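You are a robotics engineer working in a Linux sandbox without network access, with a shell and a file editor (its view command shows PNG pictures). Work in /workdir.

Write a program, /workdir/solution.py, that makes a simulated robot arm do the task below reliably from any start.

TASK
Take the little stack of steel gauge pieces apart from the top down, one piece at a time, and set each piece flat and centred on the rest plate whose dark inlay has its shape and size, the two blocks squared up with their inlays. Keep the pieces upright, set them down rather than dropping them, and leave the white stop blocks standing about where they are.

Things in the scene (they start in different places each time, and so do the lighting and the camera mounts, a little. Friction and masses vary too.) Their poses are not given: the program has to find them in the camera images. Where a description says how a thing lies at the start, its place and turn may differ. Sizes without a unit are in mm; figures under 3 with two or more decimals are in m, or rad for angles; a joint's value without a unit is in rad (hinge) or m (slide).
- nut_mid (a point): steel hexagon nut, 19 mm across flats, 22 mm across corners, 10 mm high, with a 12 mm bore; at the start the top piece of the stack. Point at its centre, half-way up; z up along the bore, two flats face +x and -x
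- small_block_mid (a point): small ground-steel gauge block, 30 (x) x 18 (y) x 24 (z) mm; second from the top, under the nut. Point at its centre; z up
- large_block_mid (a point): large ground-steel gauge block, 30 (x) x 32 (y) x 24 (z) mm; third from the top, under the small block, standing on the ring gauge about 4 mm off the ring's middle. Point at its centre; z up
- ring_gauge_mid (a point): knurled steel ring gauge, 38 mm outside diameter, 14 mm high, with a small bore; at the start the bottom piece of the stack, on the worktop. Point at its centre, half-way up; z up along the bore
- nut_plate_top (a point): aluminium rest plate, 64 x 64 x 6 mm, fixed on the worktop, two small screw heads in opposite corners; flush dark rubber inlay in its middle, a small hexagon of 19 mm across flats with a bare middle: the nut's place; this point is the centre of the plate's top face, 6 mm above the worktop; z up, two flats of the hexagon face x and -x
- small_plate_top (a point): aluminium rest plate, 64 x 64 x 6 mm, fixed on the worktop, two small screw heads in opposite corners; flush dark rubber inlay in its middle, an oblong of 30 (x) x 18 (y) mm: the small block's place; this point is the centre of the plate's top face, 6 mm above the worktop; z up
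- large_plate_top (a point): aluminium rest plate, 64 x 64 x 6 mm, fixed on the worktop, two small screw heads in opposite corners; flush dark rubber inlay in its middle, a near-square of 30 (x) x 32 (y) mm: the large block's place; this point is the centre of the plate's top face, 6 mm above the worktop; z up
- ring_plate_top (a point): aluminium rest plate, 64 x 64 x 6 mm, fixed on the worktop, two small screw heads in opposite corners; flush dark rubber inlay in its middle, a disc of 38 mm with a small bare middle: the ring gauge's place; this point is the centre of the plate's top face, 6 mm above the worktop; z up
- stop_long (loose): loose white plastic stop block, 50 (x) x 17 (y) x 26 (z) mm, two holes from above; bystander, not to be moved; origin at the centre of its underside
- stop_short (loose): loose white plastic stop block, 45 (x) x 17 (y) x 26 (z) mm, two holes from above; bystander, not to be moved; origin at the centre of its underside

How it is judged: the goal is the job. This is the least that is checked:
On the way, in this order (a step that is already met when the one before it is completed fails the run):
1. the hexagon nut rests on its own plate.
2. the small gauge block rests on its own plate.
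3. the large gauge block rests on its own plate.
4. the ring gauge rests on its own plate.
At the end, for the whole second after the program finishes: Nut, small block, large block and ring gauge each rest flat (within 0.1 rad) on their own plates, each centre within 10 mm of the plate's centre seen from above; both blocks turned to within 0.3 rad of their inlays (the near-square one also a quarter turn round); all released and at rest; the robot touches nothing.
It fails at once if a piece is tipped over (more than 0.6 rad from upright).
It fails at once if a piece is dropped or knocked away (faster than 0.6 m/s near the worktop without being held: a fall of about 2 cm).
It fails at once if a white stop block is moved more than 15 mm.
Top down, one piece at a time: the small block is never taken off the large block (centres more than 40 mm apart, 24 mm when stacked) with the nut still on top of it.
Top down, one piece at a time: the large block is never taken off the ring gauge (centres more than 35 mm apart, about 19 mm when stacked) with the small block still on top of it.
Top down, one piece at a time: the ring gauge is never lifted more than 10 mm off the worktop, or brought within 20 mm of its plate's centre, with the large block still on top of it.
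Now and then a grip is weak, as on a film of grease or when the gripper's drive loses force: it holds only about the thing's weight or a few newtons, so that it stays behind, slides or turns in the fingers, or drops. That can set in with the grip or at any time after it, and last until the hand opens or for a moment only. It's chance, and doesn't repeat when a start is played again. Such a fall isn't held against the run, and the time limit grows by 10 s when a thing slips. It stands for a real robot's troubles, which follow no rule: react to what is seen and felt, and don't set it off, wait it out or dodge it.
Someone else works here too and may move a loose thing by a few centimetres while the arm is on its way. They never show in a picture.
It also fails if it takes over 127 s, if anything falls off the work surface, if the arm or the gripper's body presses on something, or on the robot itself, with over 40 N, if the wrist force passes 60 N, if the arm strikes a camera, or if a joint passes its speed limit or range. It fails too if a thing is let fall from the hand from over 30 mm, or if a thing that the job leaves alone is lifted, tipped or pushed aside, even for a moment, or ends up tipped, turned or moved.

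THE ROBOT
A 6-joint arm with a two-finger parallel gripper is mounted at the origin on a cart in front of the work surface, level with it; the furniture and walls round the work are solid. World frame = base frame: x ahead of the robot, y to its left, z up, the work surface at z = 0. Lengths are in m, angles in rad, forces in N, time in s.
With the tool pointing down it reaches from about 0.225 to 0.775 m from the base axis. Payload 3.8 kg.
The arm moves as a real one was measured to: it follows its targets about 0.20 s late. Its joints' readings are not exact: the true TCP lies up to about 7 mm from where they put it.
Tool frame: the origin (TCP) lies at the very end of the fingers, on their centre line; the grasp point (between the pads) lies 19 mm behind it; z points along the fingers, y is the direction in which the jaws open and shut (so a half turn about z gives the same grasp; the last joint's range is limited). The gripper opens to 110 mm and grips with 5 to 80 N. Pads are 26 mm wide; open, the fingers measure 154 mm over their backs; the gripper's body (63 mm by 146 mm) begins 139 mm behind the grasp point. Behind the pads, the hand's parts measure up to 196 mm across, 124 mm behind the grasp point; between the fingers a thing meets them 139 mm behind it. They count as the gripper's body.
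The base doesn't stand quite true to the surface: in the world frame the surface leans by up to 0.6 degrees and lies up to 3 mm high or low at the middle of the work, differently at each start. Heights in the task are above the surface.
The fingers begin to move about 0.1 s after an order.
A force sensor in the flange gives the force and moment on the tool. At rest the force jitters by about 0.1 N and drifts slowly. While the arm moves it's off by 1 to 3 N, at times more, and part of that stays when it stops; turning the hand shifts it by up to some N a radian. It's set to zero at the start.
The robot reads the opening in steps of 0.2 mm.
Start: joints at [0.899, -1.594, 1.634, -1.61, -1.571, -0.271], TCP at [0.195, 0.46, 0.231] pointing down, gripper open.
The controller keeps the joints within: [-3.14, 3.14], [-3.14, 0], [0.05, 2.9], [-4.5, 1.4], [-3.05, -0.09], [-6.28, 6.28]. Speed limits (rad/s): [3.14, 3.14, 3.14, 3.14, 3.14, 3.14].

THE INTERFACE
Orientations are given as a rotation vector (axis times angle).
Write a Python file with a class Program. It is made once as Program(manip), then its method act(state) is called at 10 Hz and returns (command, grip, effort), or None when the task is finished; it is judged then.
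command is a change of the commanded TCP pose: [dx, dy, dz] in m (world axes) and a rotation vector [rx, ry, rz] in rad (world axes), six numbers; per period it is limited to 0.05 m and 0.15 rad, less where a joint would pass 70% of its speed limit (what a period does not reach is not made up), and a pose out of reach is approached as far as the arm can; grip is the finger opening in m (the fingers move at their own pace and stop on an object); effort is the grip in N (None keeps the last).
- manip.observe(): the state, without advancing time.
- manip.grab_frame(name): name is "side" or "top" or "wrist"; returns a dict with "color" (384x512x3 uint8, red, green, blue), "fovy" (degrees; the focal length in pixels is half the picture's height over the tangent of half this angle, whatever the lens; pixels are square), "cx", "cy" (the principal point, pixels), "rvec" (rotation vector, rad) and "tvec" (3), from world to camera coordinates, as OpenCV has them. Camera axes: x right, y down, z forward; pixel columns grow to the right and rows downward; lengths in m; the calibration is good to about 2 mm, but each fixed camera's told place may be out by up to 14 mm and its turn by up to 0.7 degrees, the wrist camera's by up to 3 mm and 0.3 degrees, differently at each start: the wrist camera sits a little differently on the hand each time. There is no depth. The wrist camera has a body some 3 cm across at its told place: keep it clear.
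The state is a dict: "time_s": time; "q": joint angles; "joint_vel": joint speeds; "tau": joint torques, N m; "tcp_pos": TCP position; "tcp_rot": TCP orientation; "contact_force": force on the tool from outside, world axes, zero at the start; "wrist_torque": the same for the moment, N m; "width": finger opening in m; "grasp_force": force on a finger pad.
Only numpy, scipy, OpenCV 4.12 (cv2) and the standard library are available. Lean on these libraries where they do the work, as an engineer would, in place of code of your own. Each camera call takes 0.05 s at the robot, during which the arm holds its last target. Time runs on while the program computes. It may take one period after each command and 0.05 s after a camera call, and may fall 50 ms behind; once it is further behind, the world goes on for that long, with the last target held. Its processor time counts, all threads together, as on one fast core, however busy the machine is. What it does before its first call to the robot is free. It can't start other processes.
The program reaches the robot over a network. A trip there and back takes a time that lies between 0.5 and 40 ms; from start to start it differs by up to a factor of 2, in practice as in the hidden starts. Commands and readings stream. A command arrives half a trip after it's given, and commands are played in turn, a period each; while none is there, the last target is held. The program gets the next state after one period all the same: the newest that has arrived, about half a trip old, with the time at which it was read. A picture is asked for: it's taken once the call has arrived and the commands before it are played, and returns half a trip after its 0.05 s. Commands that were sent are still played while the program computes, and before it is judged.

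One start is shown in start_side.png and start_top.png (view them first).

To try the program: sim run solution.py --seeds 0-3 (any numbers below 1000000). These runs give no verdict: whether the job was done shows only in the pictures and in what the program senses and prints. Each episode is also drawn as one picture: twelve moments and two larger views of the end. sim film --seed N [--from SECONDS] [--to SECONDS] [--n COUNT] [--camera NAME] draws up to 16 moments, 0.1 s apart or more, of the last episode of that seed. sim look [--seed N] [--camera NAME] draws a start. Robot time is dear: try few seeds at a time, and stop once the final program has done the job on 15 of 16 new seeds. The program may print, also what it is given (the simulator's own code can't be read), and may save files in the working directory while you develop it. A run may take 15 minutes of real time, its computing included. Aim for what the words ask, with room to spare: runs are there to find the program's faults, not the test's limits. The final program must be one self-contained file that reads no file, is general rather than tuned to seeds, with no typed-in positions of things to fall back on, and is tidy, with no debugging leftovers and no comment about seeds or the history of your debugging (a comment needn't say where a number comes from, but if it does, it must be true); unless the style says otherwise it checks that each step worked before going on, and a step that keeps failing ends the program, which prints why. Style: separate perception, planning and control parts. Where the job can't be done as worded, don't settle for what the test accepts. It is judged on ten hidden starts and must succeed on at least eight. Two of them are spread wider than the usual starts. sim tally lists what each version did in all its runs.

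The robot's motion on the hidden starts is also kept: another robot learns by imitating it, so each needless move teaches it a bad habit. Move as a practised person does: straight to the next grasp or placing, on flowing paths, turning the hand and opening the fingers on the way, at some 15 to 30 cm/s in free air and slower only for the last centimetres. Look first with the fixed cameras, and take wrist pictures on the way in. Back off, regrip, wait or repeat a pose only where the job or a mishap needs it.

View /workdir/start_side.png

View /workdir/start_top.png

```bash
cd /workdir; ls -la; sim --help; sim run --help; sim look --help; nproc; python3 -V; python3 -c "import matplotlib; print(matplotlib.__version__)"
```

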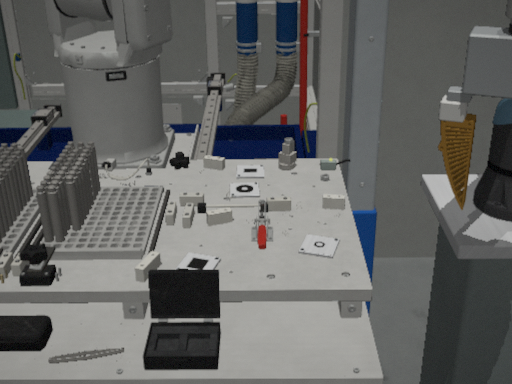

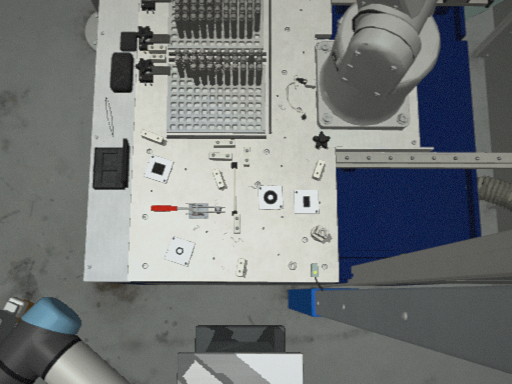

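```text
total 612
drwxr-xr-x  3 agent agent   4096 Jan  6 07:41 .
drwxr-xr-x 23 root  root    4096 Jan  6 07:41 ..
drwxr-xr-x  2 agent agent   4096 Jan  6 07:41 pics
-rw-r--r--  1 agent agent 282824 Jan  1  1970 start_side.png
-rw-r--r--  1 agent agent 325556 Jan  1  1970 start_top.png
usage: sim [-h] {run,look,film,tally} ...

positional arguments:
  {run,look,film,tally}

options:
  -h, --help            show this help message and exit
usage: sim run [-h] [--seeds SEEDS] [--film] program

positional arguments:
  program

options:
  -h, --help     show this help message and exit
  --seeds SEEDS
  --film
usage: sim look [-h] [--seed SEED] [--camera CAMERA]

options:
  -h, --help       show this help message and exit
  --seed SEED
  --camera CAMERA
4
Python 3.13.15
Traceback (most recent call last):
  File "<string>", line 1, in <module>
    import matplotlib; print(matplotlib.__version__)
    ^^^^^^^^^^^^^^^^^
ModuleNotFoundError: No module named 'matplotlib'
```

```bash
cd /workdir; mkdir -p d; cat > probe.py <<'E'
import pickle, numpy as np, os, time
class Program:
    def __init__(s, m): s.m=m
    def act(s, st):
        d={n:s.m.grab_frame(n) for n in ("side","top","wrist")}
        d['st']=st
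        k=len([f for f in os.listdir('/workdir/d') if f.startswith('s')])
        pickle.dump(d,open('/workdir/d/s%02d_%d.pk'%(k,os.getpid()),'wb'))
        print(st)
        for n in ("side","top","wrist"): print(n,{k:v for k,v in d[n].items() if k!='color'})
        return None
E
sim run probe.py --seeds 0-1; ls d pics; sim film --help; sim tally
```

```text
seed 0: ran (1.45 s)
  peaks (forces smoothed over 0.04 s; joint_speed as a share of its limit): {'wrist_N': 0.03, 'joint_speed': 0.0}
  printed:
    {'time_s': 0.0, 'q': array([ 0.89868 , -1.594308,  1.633848, -1.610292, -1.5708  , -0.271368]), 'joint_vel': array([ 0.00197028, -0.00099253, -0.00382283, -0.0012315 , -0.00306441,
           -0.00018306]), 'tau': array([-6.91205152e-03, -2.38831458e+01, -2.45189426e+01, -2.80131515e+00,
           -8.97660289e-03,  7.35430956e-03]), 'tcp_pos': array([0.19506442, 0.46035622, 0.23108246]), 'tcp_rot': array([ 1.73482572e+00, -2.61910792e+00,  2.69710239e-05]), 'contact_force': array([0., 0., 0.]), 'wrist_torque': array([-6.21704036e-05, -8.74757440e-04,  5.29149873e-04]), 'grasp_force': 0.0, 'width': 0.11044000000000001}
    side {'fovy': 32.61953952810996, 'cx': 248.8328856945167, 'cy': 185.02560910903753, 'rvec': array([ 0.02722894, -2.63140307,  1.68079253]), 'tvec': array([0.52458947, 0.06141297, 1.3436305 ])}
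    top {'fovy': 40.35553848937519, 'cx': 242.07735005597414, 'cy': 198.51668481232127, 'rvec': array([ 2.12175104, -2.12907467,  0.1883022 ]), 'tvec': array([0.0267449 , 0.55082114, 1.29057092])}
    wrist {'fovy': 58.367569228840914, 'cx': 254.26871119963084, 'cy': 190.58551322883704, 'rvec': array([-2.8579533 ,  0.58096446,  0.06627605]), 'tvec': array([0.01377923, 0.45768384, 0.57067874])}
seed 1: ran (1.46 s)
  peaks (forces smoothed over 0.04 s; joint_speed as a share of its limit): {'wrist_N': 0.03, 'joint_speed': 0.0}
  printed:
    {'time_s': 0.0, 'q': array([ 0.898704, -1.594284,  1.6338  , -1.610316, -1.570788, -0.271284]), 'joint_vel': array([-0.00047162,  0.00075305, -0.00321941, -0.00076165,  0.00465448,
            0.00293789]), 'tau': array([-2.26156323e-01, -2.34868553e+01, -2.45456922e+01, -2.82447031e+00,
            4.68503203e-03,  1.69698122e-02]), 'tcp_pos': array([0.19506695, 0.46038454, 0.2310969 ]), 'tcp_rot': array([-1.73476930e+00,  2.61919340e+00,  1.42218616e-05]), 'contact_force': array([0., 0., 0.]), 'wrist_torque': array([0.01013894, 0.0067589 , 0.00382046]), 'grasp_force': 0.0, 'width': 0.11044000000000001}
    side {'fovy': 32.61953952810996, 'cx': 248.8328856945167, 'cy': 185.02560910903753, 'rvec': array([ 0.01159478, -2.65443604,  1.68019417]), 'tvec': array([0.5185709 , 0.06064871, 1.3682088 ])}
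    top {'fovy': 40.35553848937519, 'cx': 242.07735005597414, 'cy': 198.51668481232127, 'rvec': array([ 2.12426648, -2.16473406,  0.16000384]), 'tvec': array([0.02816919, 0.50810599, 1.29572567])}
    wrist {'fovy': 58.367569228840914, 'cx': 254.26871119963084, 'cy': 190.58551322883704, 'rvec': array([-2.8579531 ,  0.5809645 ,  0.06627627]), 'tvec': array([0.01378088, 0.45768409, 0.57067796])}
2 run
d:
s00_865.pk
s01_866.pk

pics:
usage: sim film [-h] [--seed SEED] [--from START] [--to STOP] [--n N]
                [--camera CAMERA]

options:
  -h, --help       show this help message and exit
  --seed SEED
  --from START
  --to STOP
  --n N
  --camera CAMERA
version 1, probe.py: 2 runs, on seeds 0-1; peak wrist force 0 N, highest fall 0 mm, largest shift of a thing to be left alone 0 mm
The program as it stands hasn't run.
```

```bash
cd /workdir; sim run probe.py --seeds 2-11 >/dev/null; ls -R d pics . | head -50; cat > v.py <<'E'
import pickle,glob,cv2,numpy as np
from scipy.spatial.transform import Rotation as R
fs=sorted(glob.glob('d/s*.pk'))
D=[pickle.load(open(f,'rb')) for f in fs]
for n in ('side','top','wrist'):
    for d in D[:4]:
        Rm=R.from_rotvec(d[n]['rvec']).as_matrix(); print(n,-Rm.T@d[n]['tvec'],Rm[2])
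d=D[0];Rt=R.from_rotvec(d['st']['tcp_rot']).as_matrix();Rm=R.from_rotvec(d['wrist']['rvec']).as_matrix()
print(Rt,Rt.T@(-Rm.T@d['wrist']['tvec']-d['st']['tcp_pos']),Rt.T@Rm.T)
def grid(ims,c): return np.vstack([np.hstack(ims[i:i+c]) for i in range(0,len(ims),c)])[...,::-1]
cv2.imwrite('w.png',grid([d['wrist']['color'] for d in D],3))
cv2.imwrite('t.png',grid([cv2.resize(d['top']['color'][100:310,100:380],None,fx=2,fy=2,interpolation=cv2.INTER_CUBIC) for d in D],3))
cv2.imwrite('s.png',grid([cv2.resize(d['side']['color'][115:315,100:400],None,fx=2,fy=2,interpolation=cv2.INTER_CUBIC) for d in D],3))
E
python3 v.py
```

View /workdir/w.png

View /workdir/t.png

View /workdir/s.png

```text
.:
d
pics
probe.py
start_side.png
start_top.png

./d:
s00_865.pk
s01_866.pk
s02_911.pk
s03_910.pk
s04_913.pk
s05_912.pk
s06_942.pk
s07_945.pk
s08_948.pk
s09_951.pk
s10_977.pk
s11_974.pk

./pics:

d:
s00_865.pk
s01_866.pk
s02_911.pk
s03_910.pk
s04_913.pk
s05_912.pk
s06_942.pk
s07_945.pk
s08_948.pk
s09_951.pk
s10_977.pk
s11_974.pk

pics:
side [0.49047067 1.20594147 0.62406111] [ 0.02546487 -0.90699274 -0.42037569]
side [0.51346028 1.21390687 0.63826173] [ 0.00399995 -0.90381366 -0.42790754]
side [0.48351413 1.21272494 0.63412726] [ 0.03838484 -0.90272308 -0.42850629]
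side [0.51433828 1.20899839 0.64308076] [ 0.03120719 -0.8993011  -0.43621513]
top [0.3105691  0.02051018 1.36850966] [ 0.17930465  0.00323527 -0.98378828]
top [0.31143856 0.02119847 1.35662333] [ 0.1478129  -0.00196596 -0.98901339]
top [0.29408396 0.00519439 1.38125104] [ 0.1726287   0.00117405 -0.98498627]
top [ 2.91050290e-01 -5.53196549e-04  1.39163043e+00] [ 0.18058898  0.01135944 -0.98349305]
wrist [0.21174011 0.53506448 0.45189679] [-0.08828123 -0.20910281 -0.97390063]
wrist [0.21173873 0.53506524 0.45189586] [-0.08828142 -0.20910295 -0.97390058]
wrist [0.21173897 0.5350656  0.45189632] [-0.08828137 -0.20910287 -0.9739006 ]
wrist [0.21173606 0.53506685 0.45189432] [-0.08828147 -0.20910287 -0.9739006 ]
[[-3.90107487e-01 -9.20769324e-01 -2.47254831e-05]
 [-9.20769323e-01  3.90107488e-01 -3.69730667e-05]
 [ 4.36892618e-05  8.34299621e-06 -9.99999999e-01]] [-0.07528474  0.01379163 -0.2208175 ] [[ 3.04394343e-04  9.73910540e-01  2.26932077e-01]
 [-9.99999884e-01  3.81065289e-04 -2.94049193e-04]
 [-3.72853546e-04 -2.26931962e-01  9.73910543e-01]]
```

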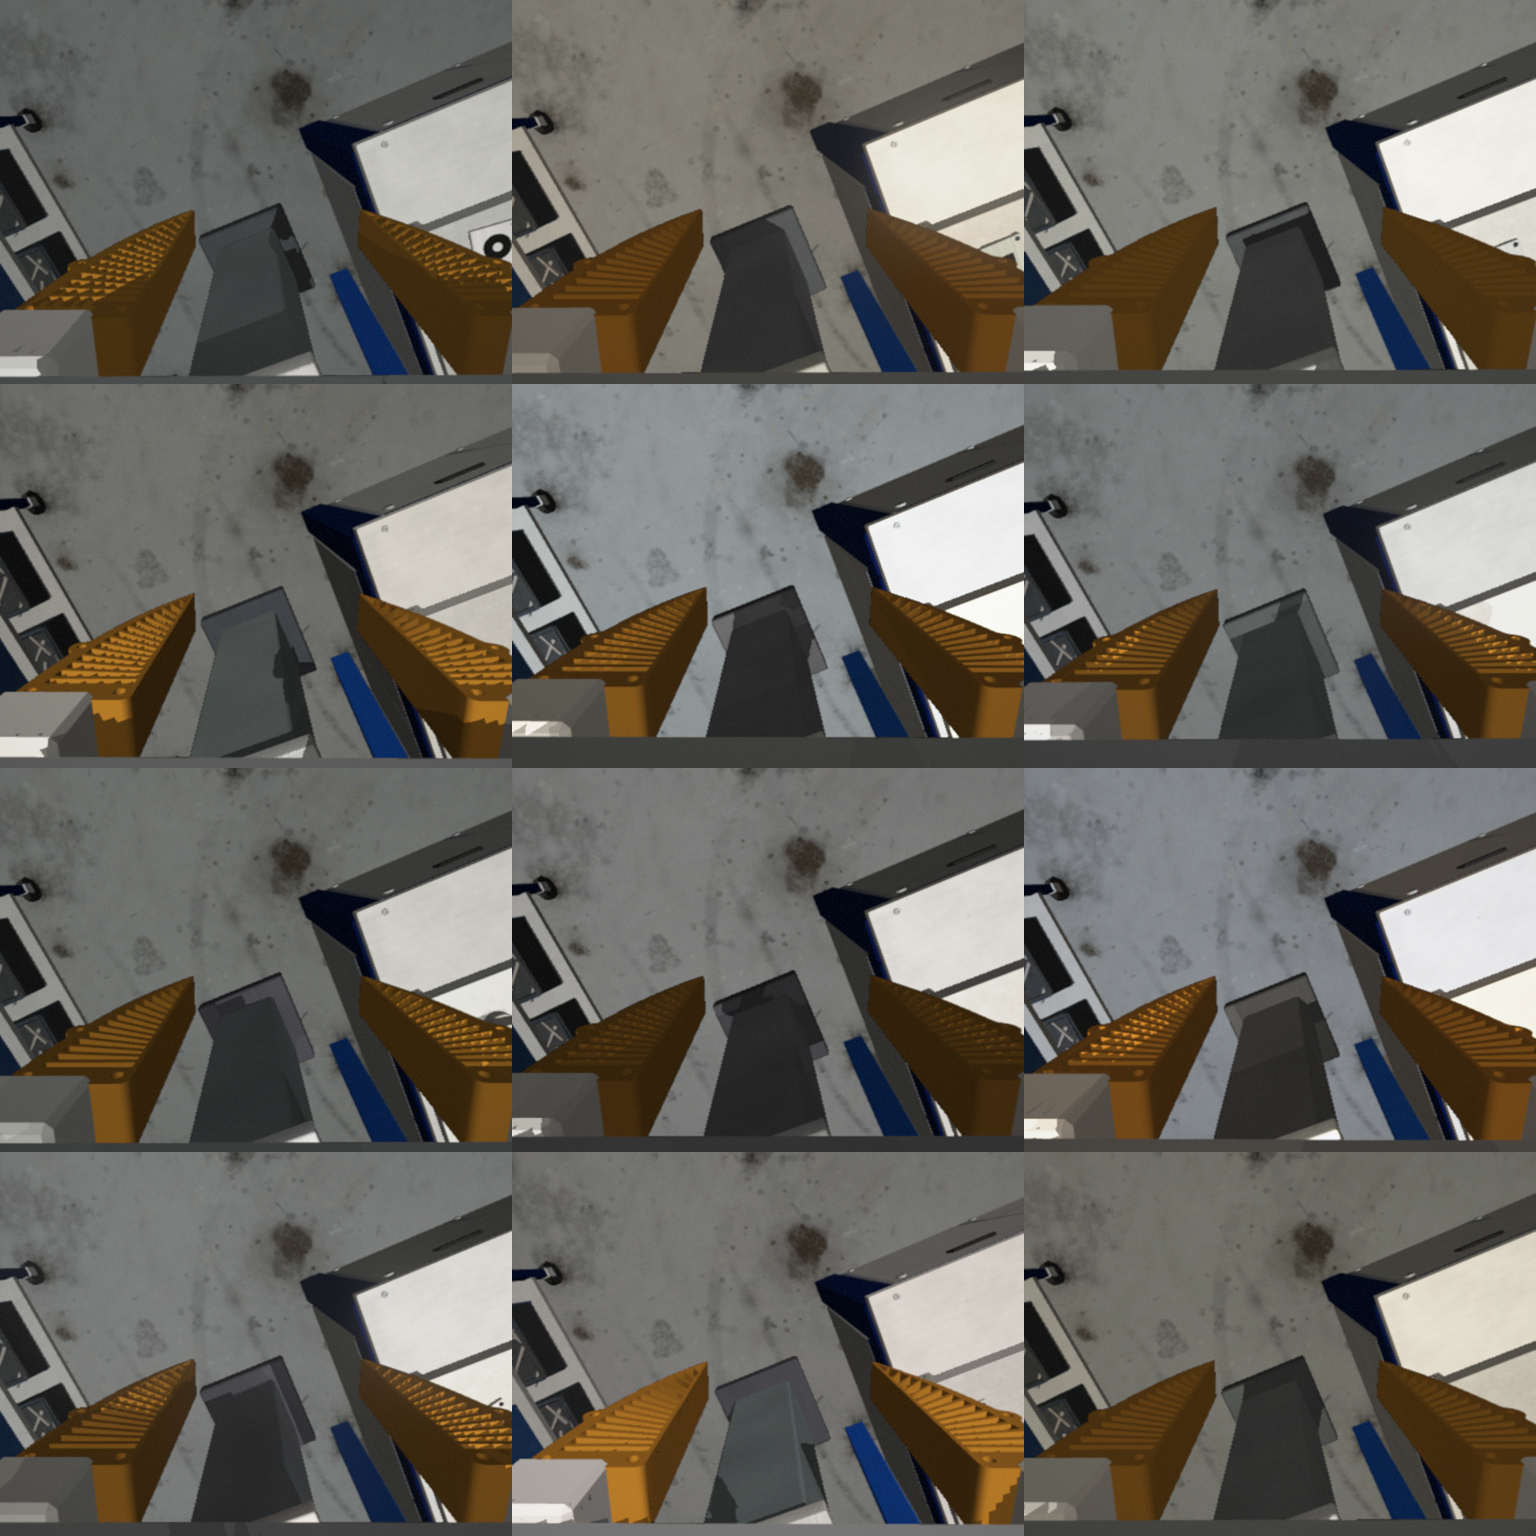

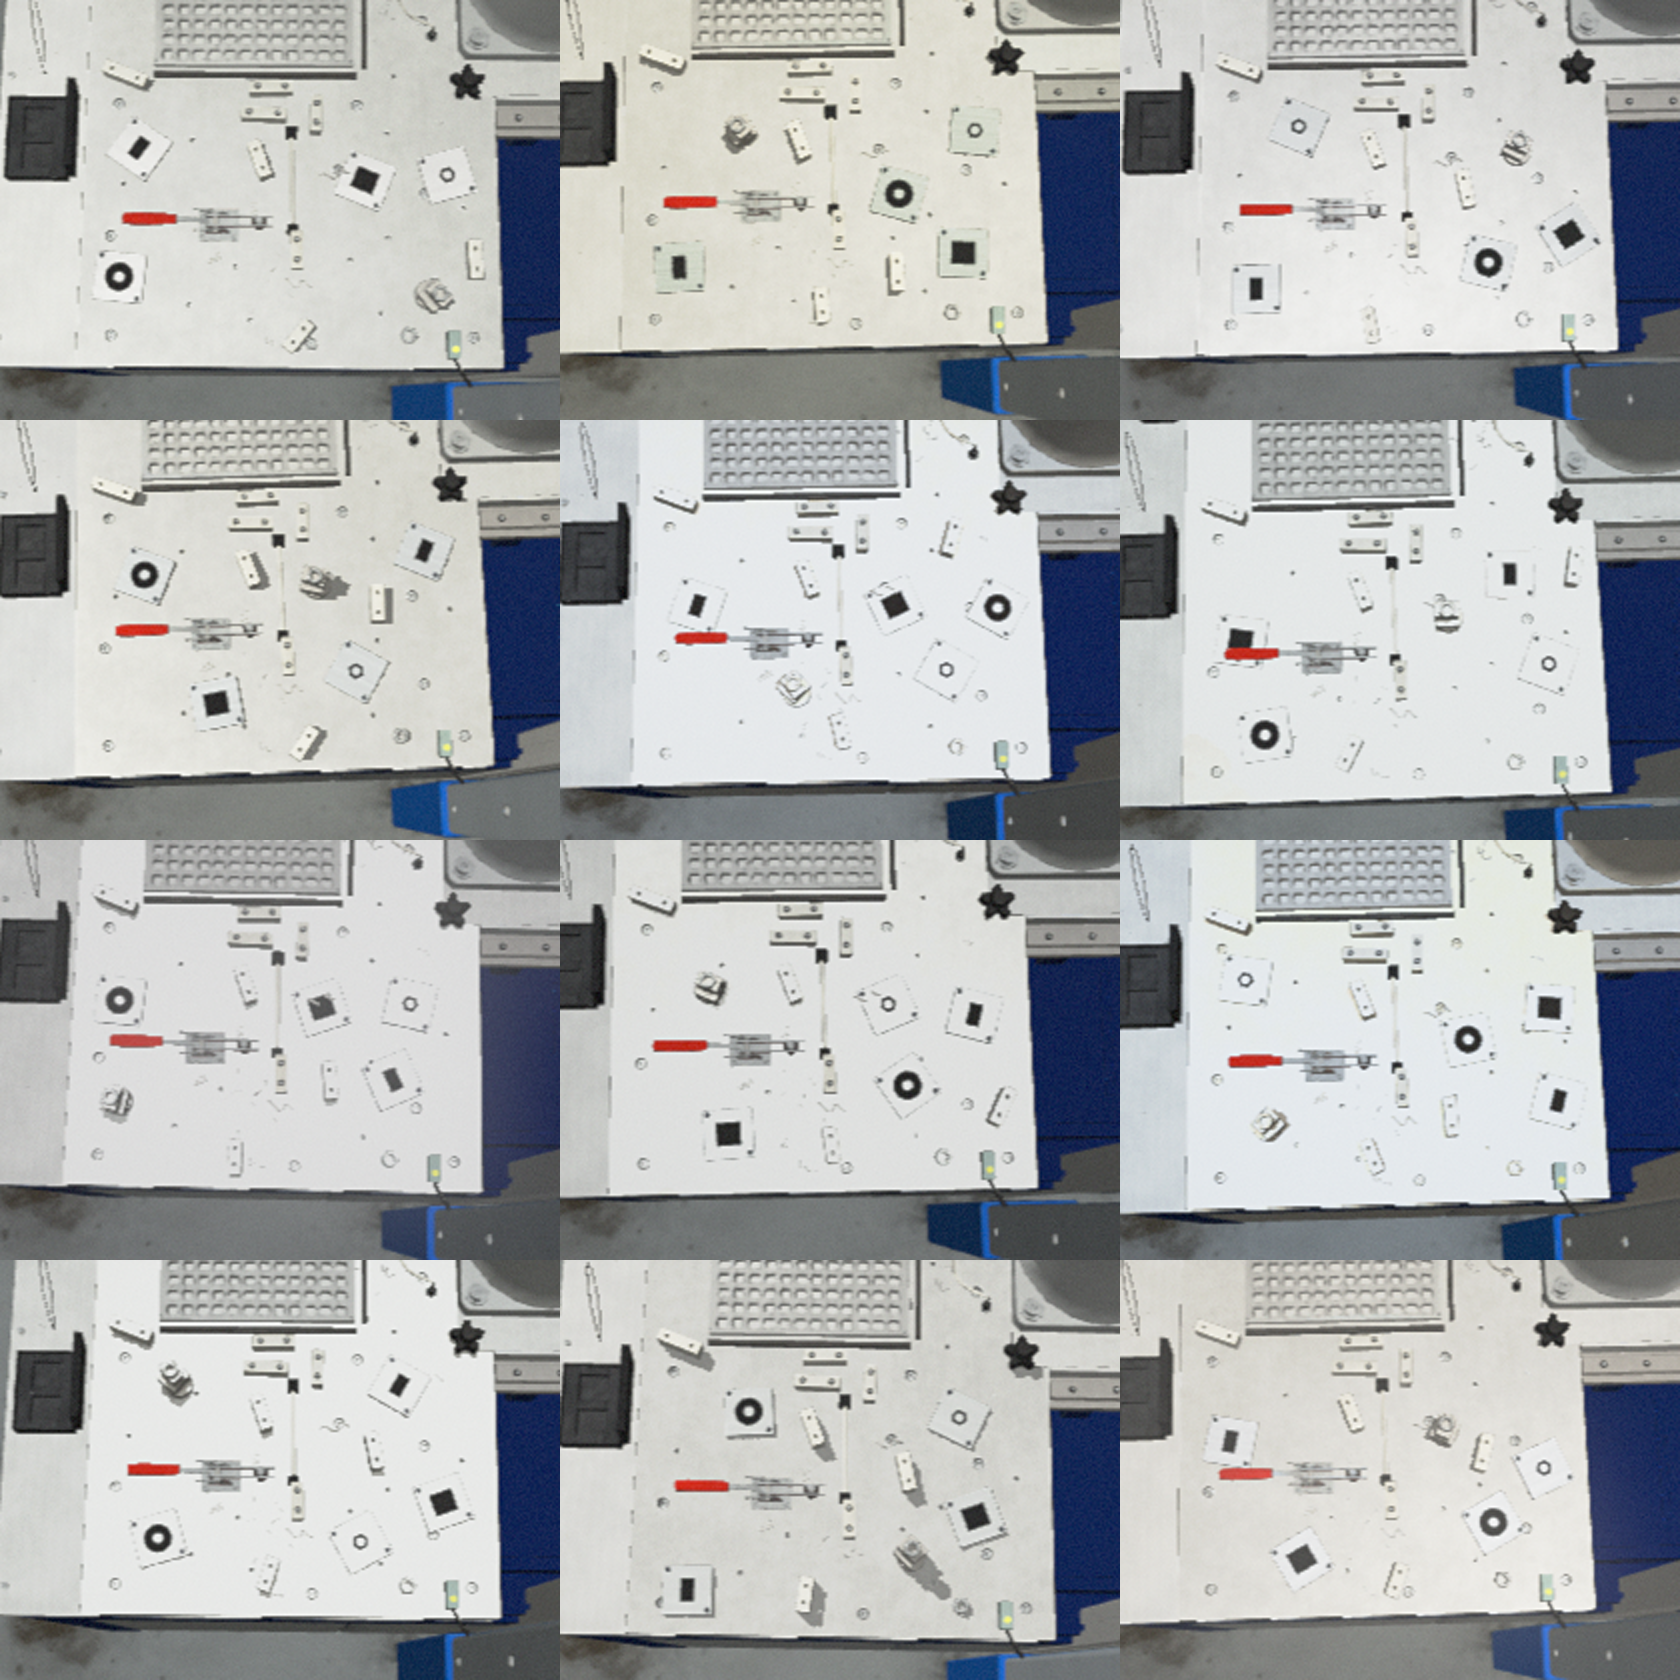

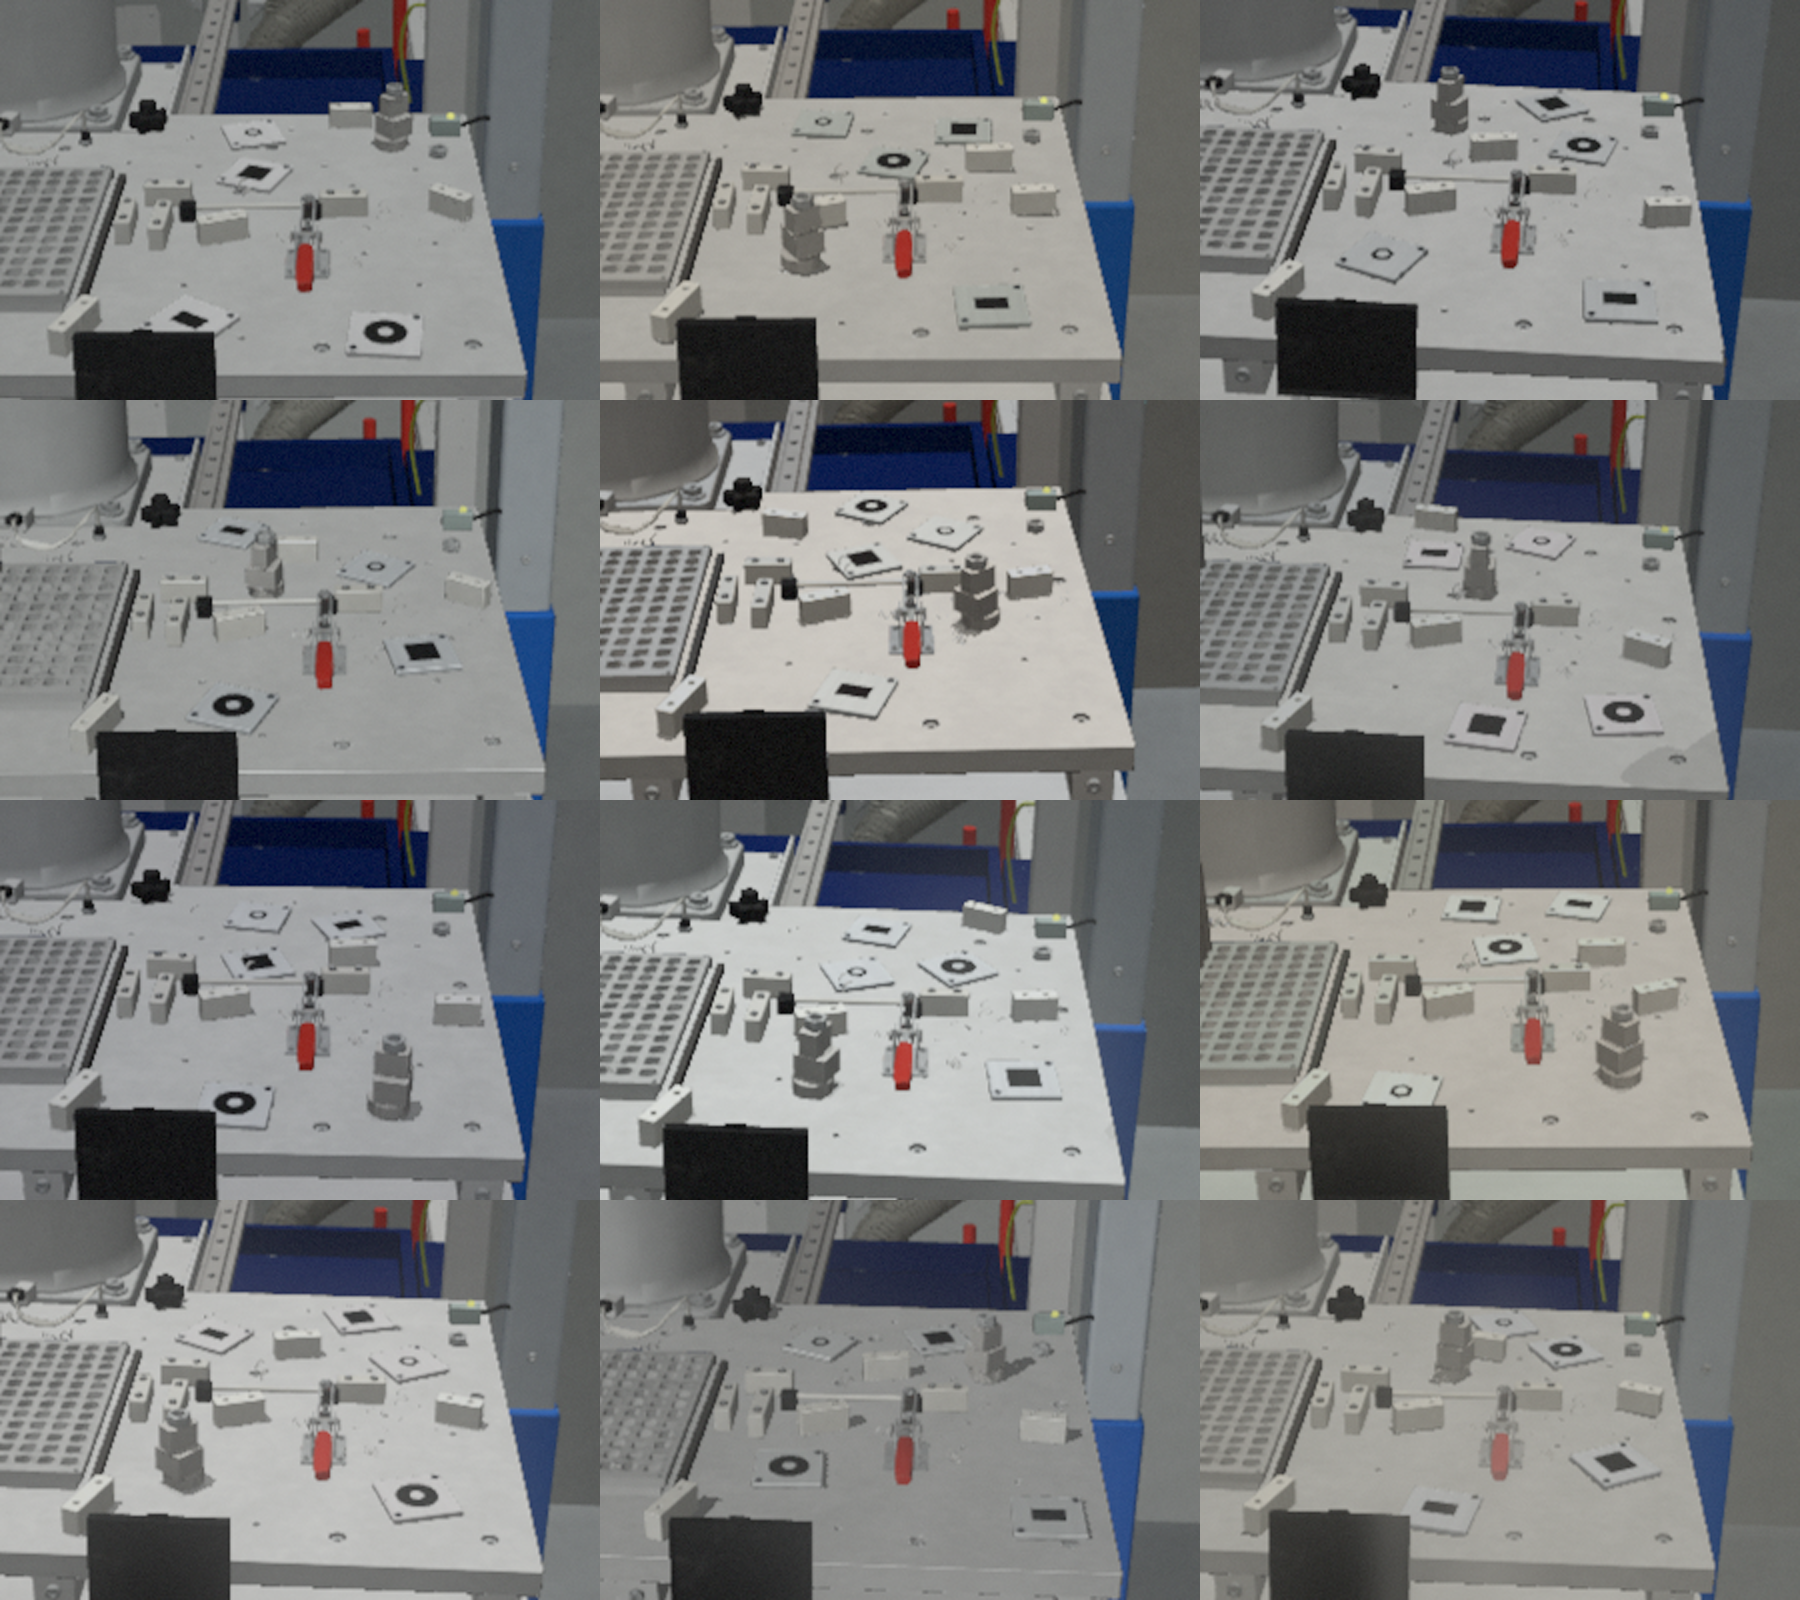

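```bash
cd /workdir; cat > u.py <<'E'
import pickle,glob,cv2,numpy as np
from scipy.spatial.transform import Rotation as R
def load(): return [pickle.load(open(f,'rb')) for f in sorted(glob.glob('d/s*.pk'))]
def cam(f):
    Rm=R.from_rotvec(f['rvec']).as_matrix();F=192/np.tan(np.radians(f['fovy'])/2)
    return np.array([[F,0,f['cx']],[0,F,f['cy']],[0,0,1]]),Rm,np.array(f['tvec'])
def ray(f,u,v):
    K,Rm,t=cam(f);return -Rm.T@t,Rm.T@np.linalg.solve(K,[u,v,1])
def onz(f,u,v,z):
    o,d=ray(f,u,v);return o+d*(z-o[2])/d[2]
def tri(*obs):
    A=0;b=0
    for f,u,v in obs:
        o,d=ray(f,u,v);d/=np.linalg.norm(d);P=np.eye(3)-np.outer(d,d);A=A+P;b=b+P@o
    return np.linalg.solve(A,b)
def grid(ims,c):
    ims=list(ims)
    while len(ims)%c: ims.append(np.zeros_like(ims[0]))
    return np.vstack([np.hstack(ims[i:i+c]) for i in range(0,len(ims),c)])[...,::-1]
E
cat > v.py <<'E'
from u import *
D=load();d=D[0]
out=[]
for n in('top','side'):
    im=cv2.resize(d[n]['color'],None,fx=3,fy=3,interpolation=cv2.INTER_CUBIC)
    K,Rm,t=cam(d[n])
    for x in np.arange(0.1,0.91,0.1):
        for y in np.arange(-0.5,0.41,0.1):
            p=K@(Rm@[x,y,0]+t);p=(p[:2]/p[2]+.5)*3
            cv2.circle(im,(int(p[0]),int(p[1])),3,(255,0,0),-1);cv2.putText(im,'%.1f,%.1f'%(x,y),(int(p[0]),int(p[1])),0,.4,(255,0,255))
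    cv2.imwrite(n+'.png',im[...,::-1])
E
python3 v.py
```

View /workdir/top.png

View /workdir/side.png

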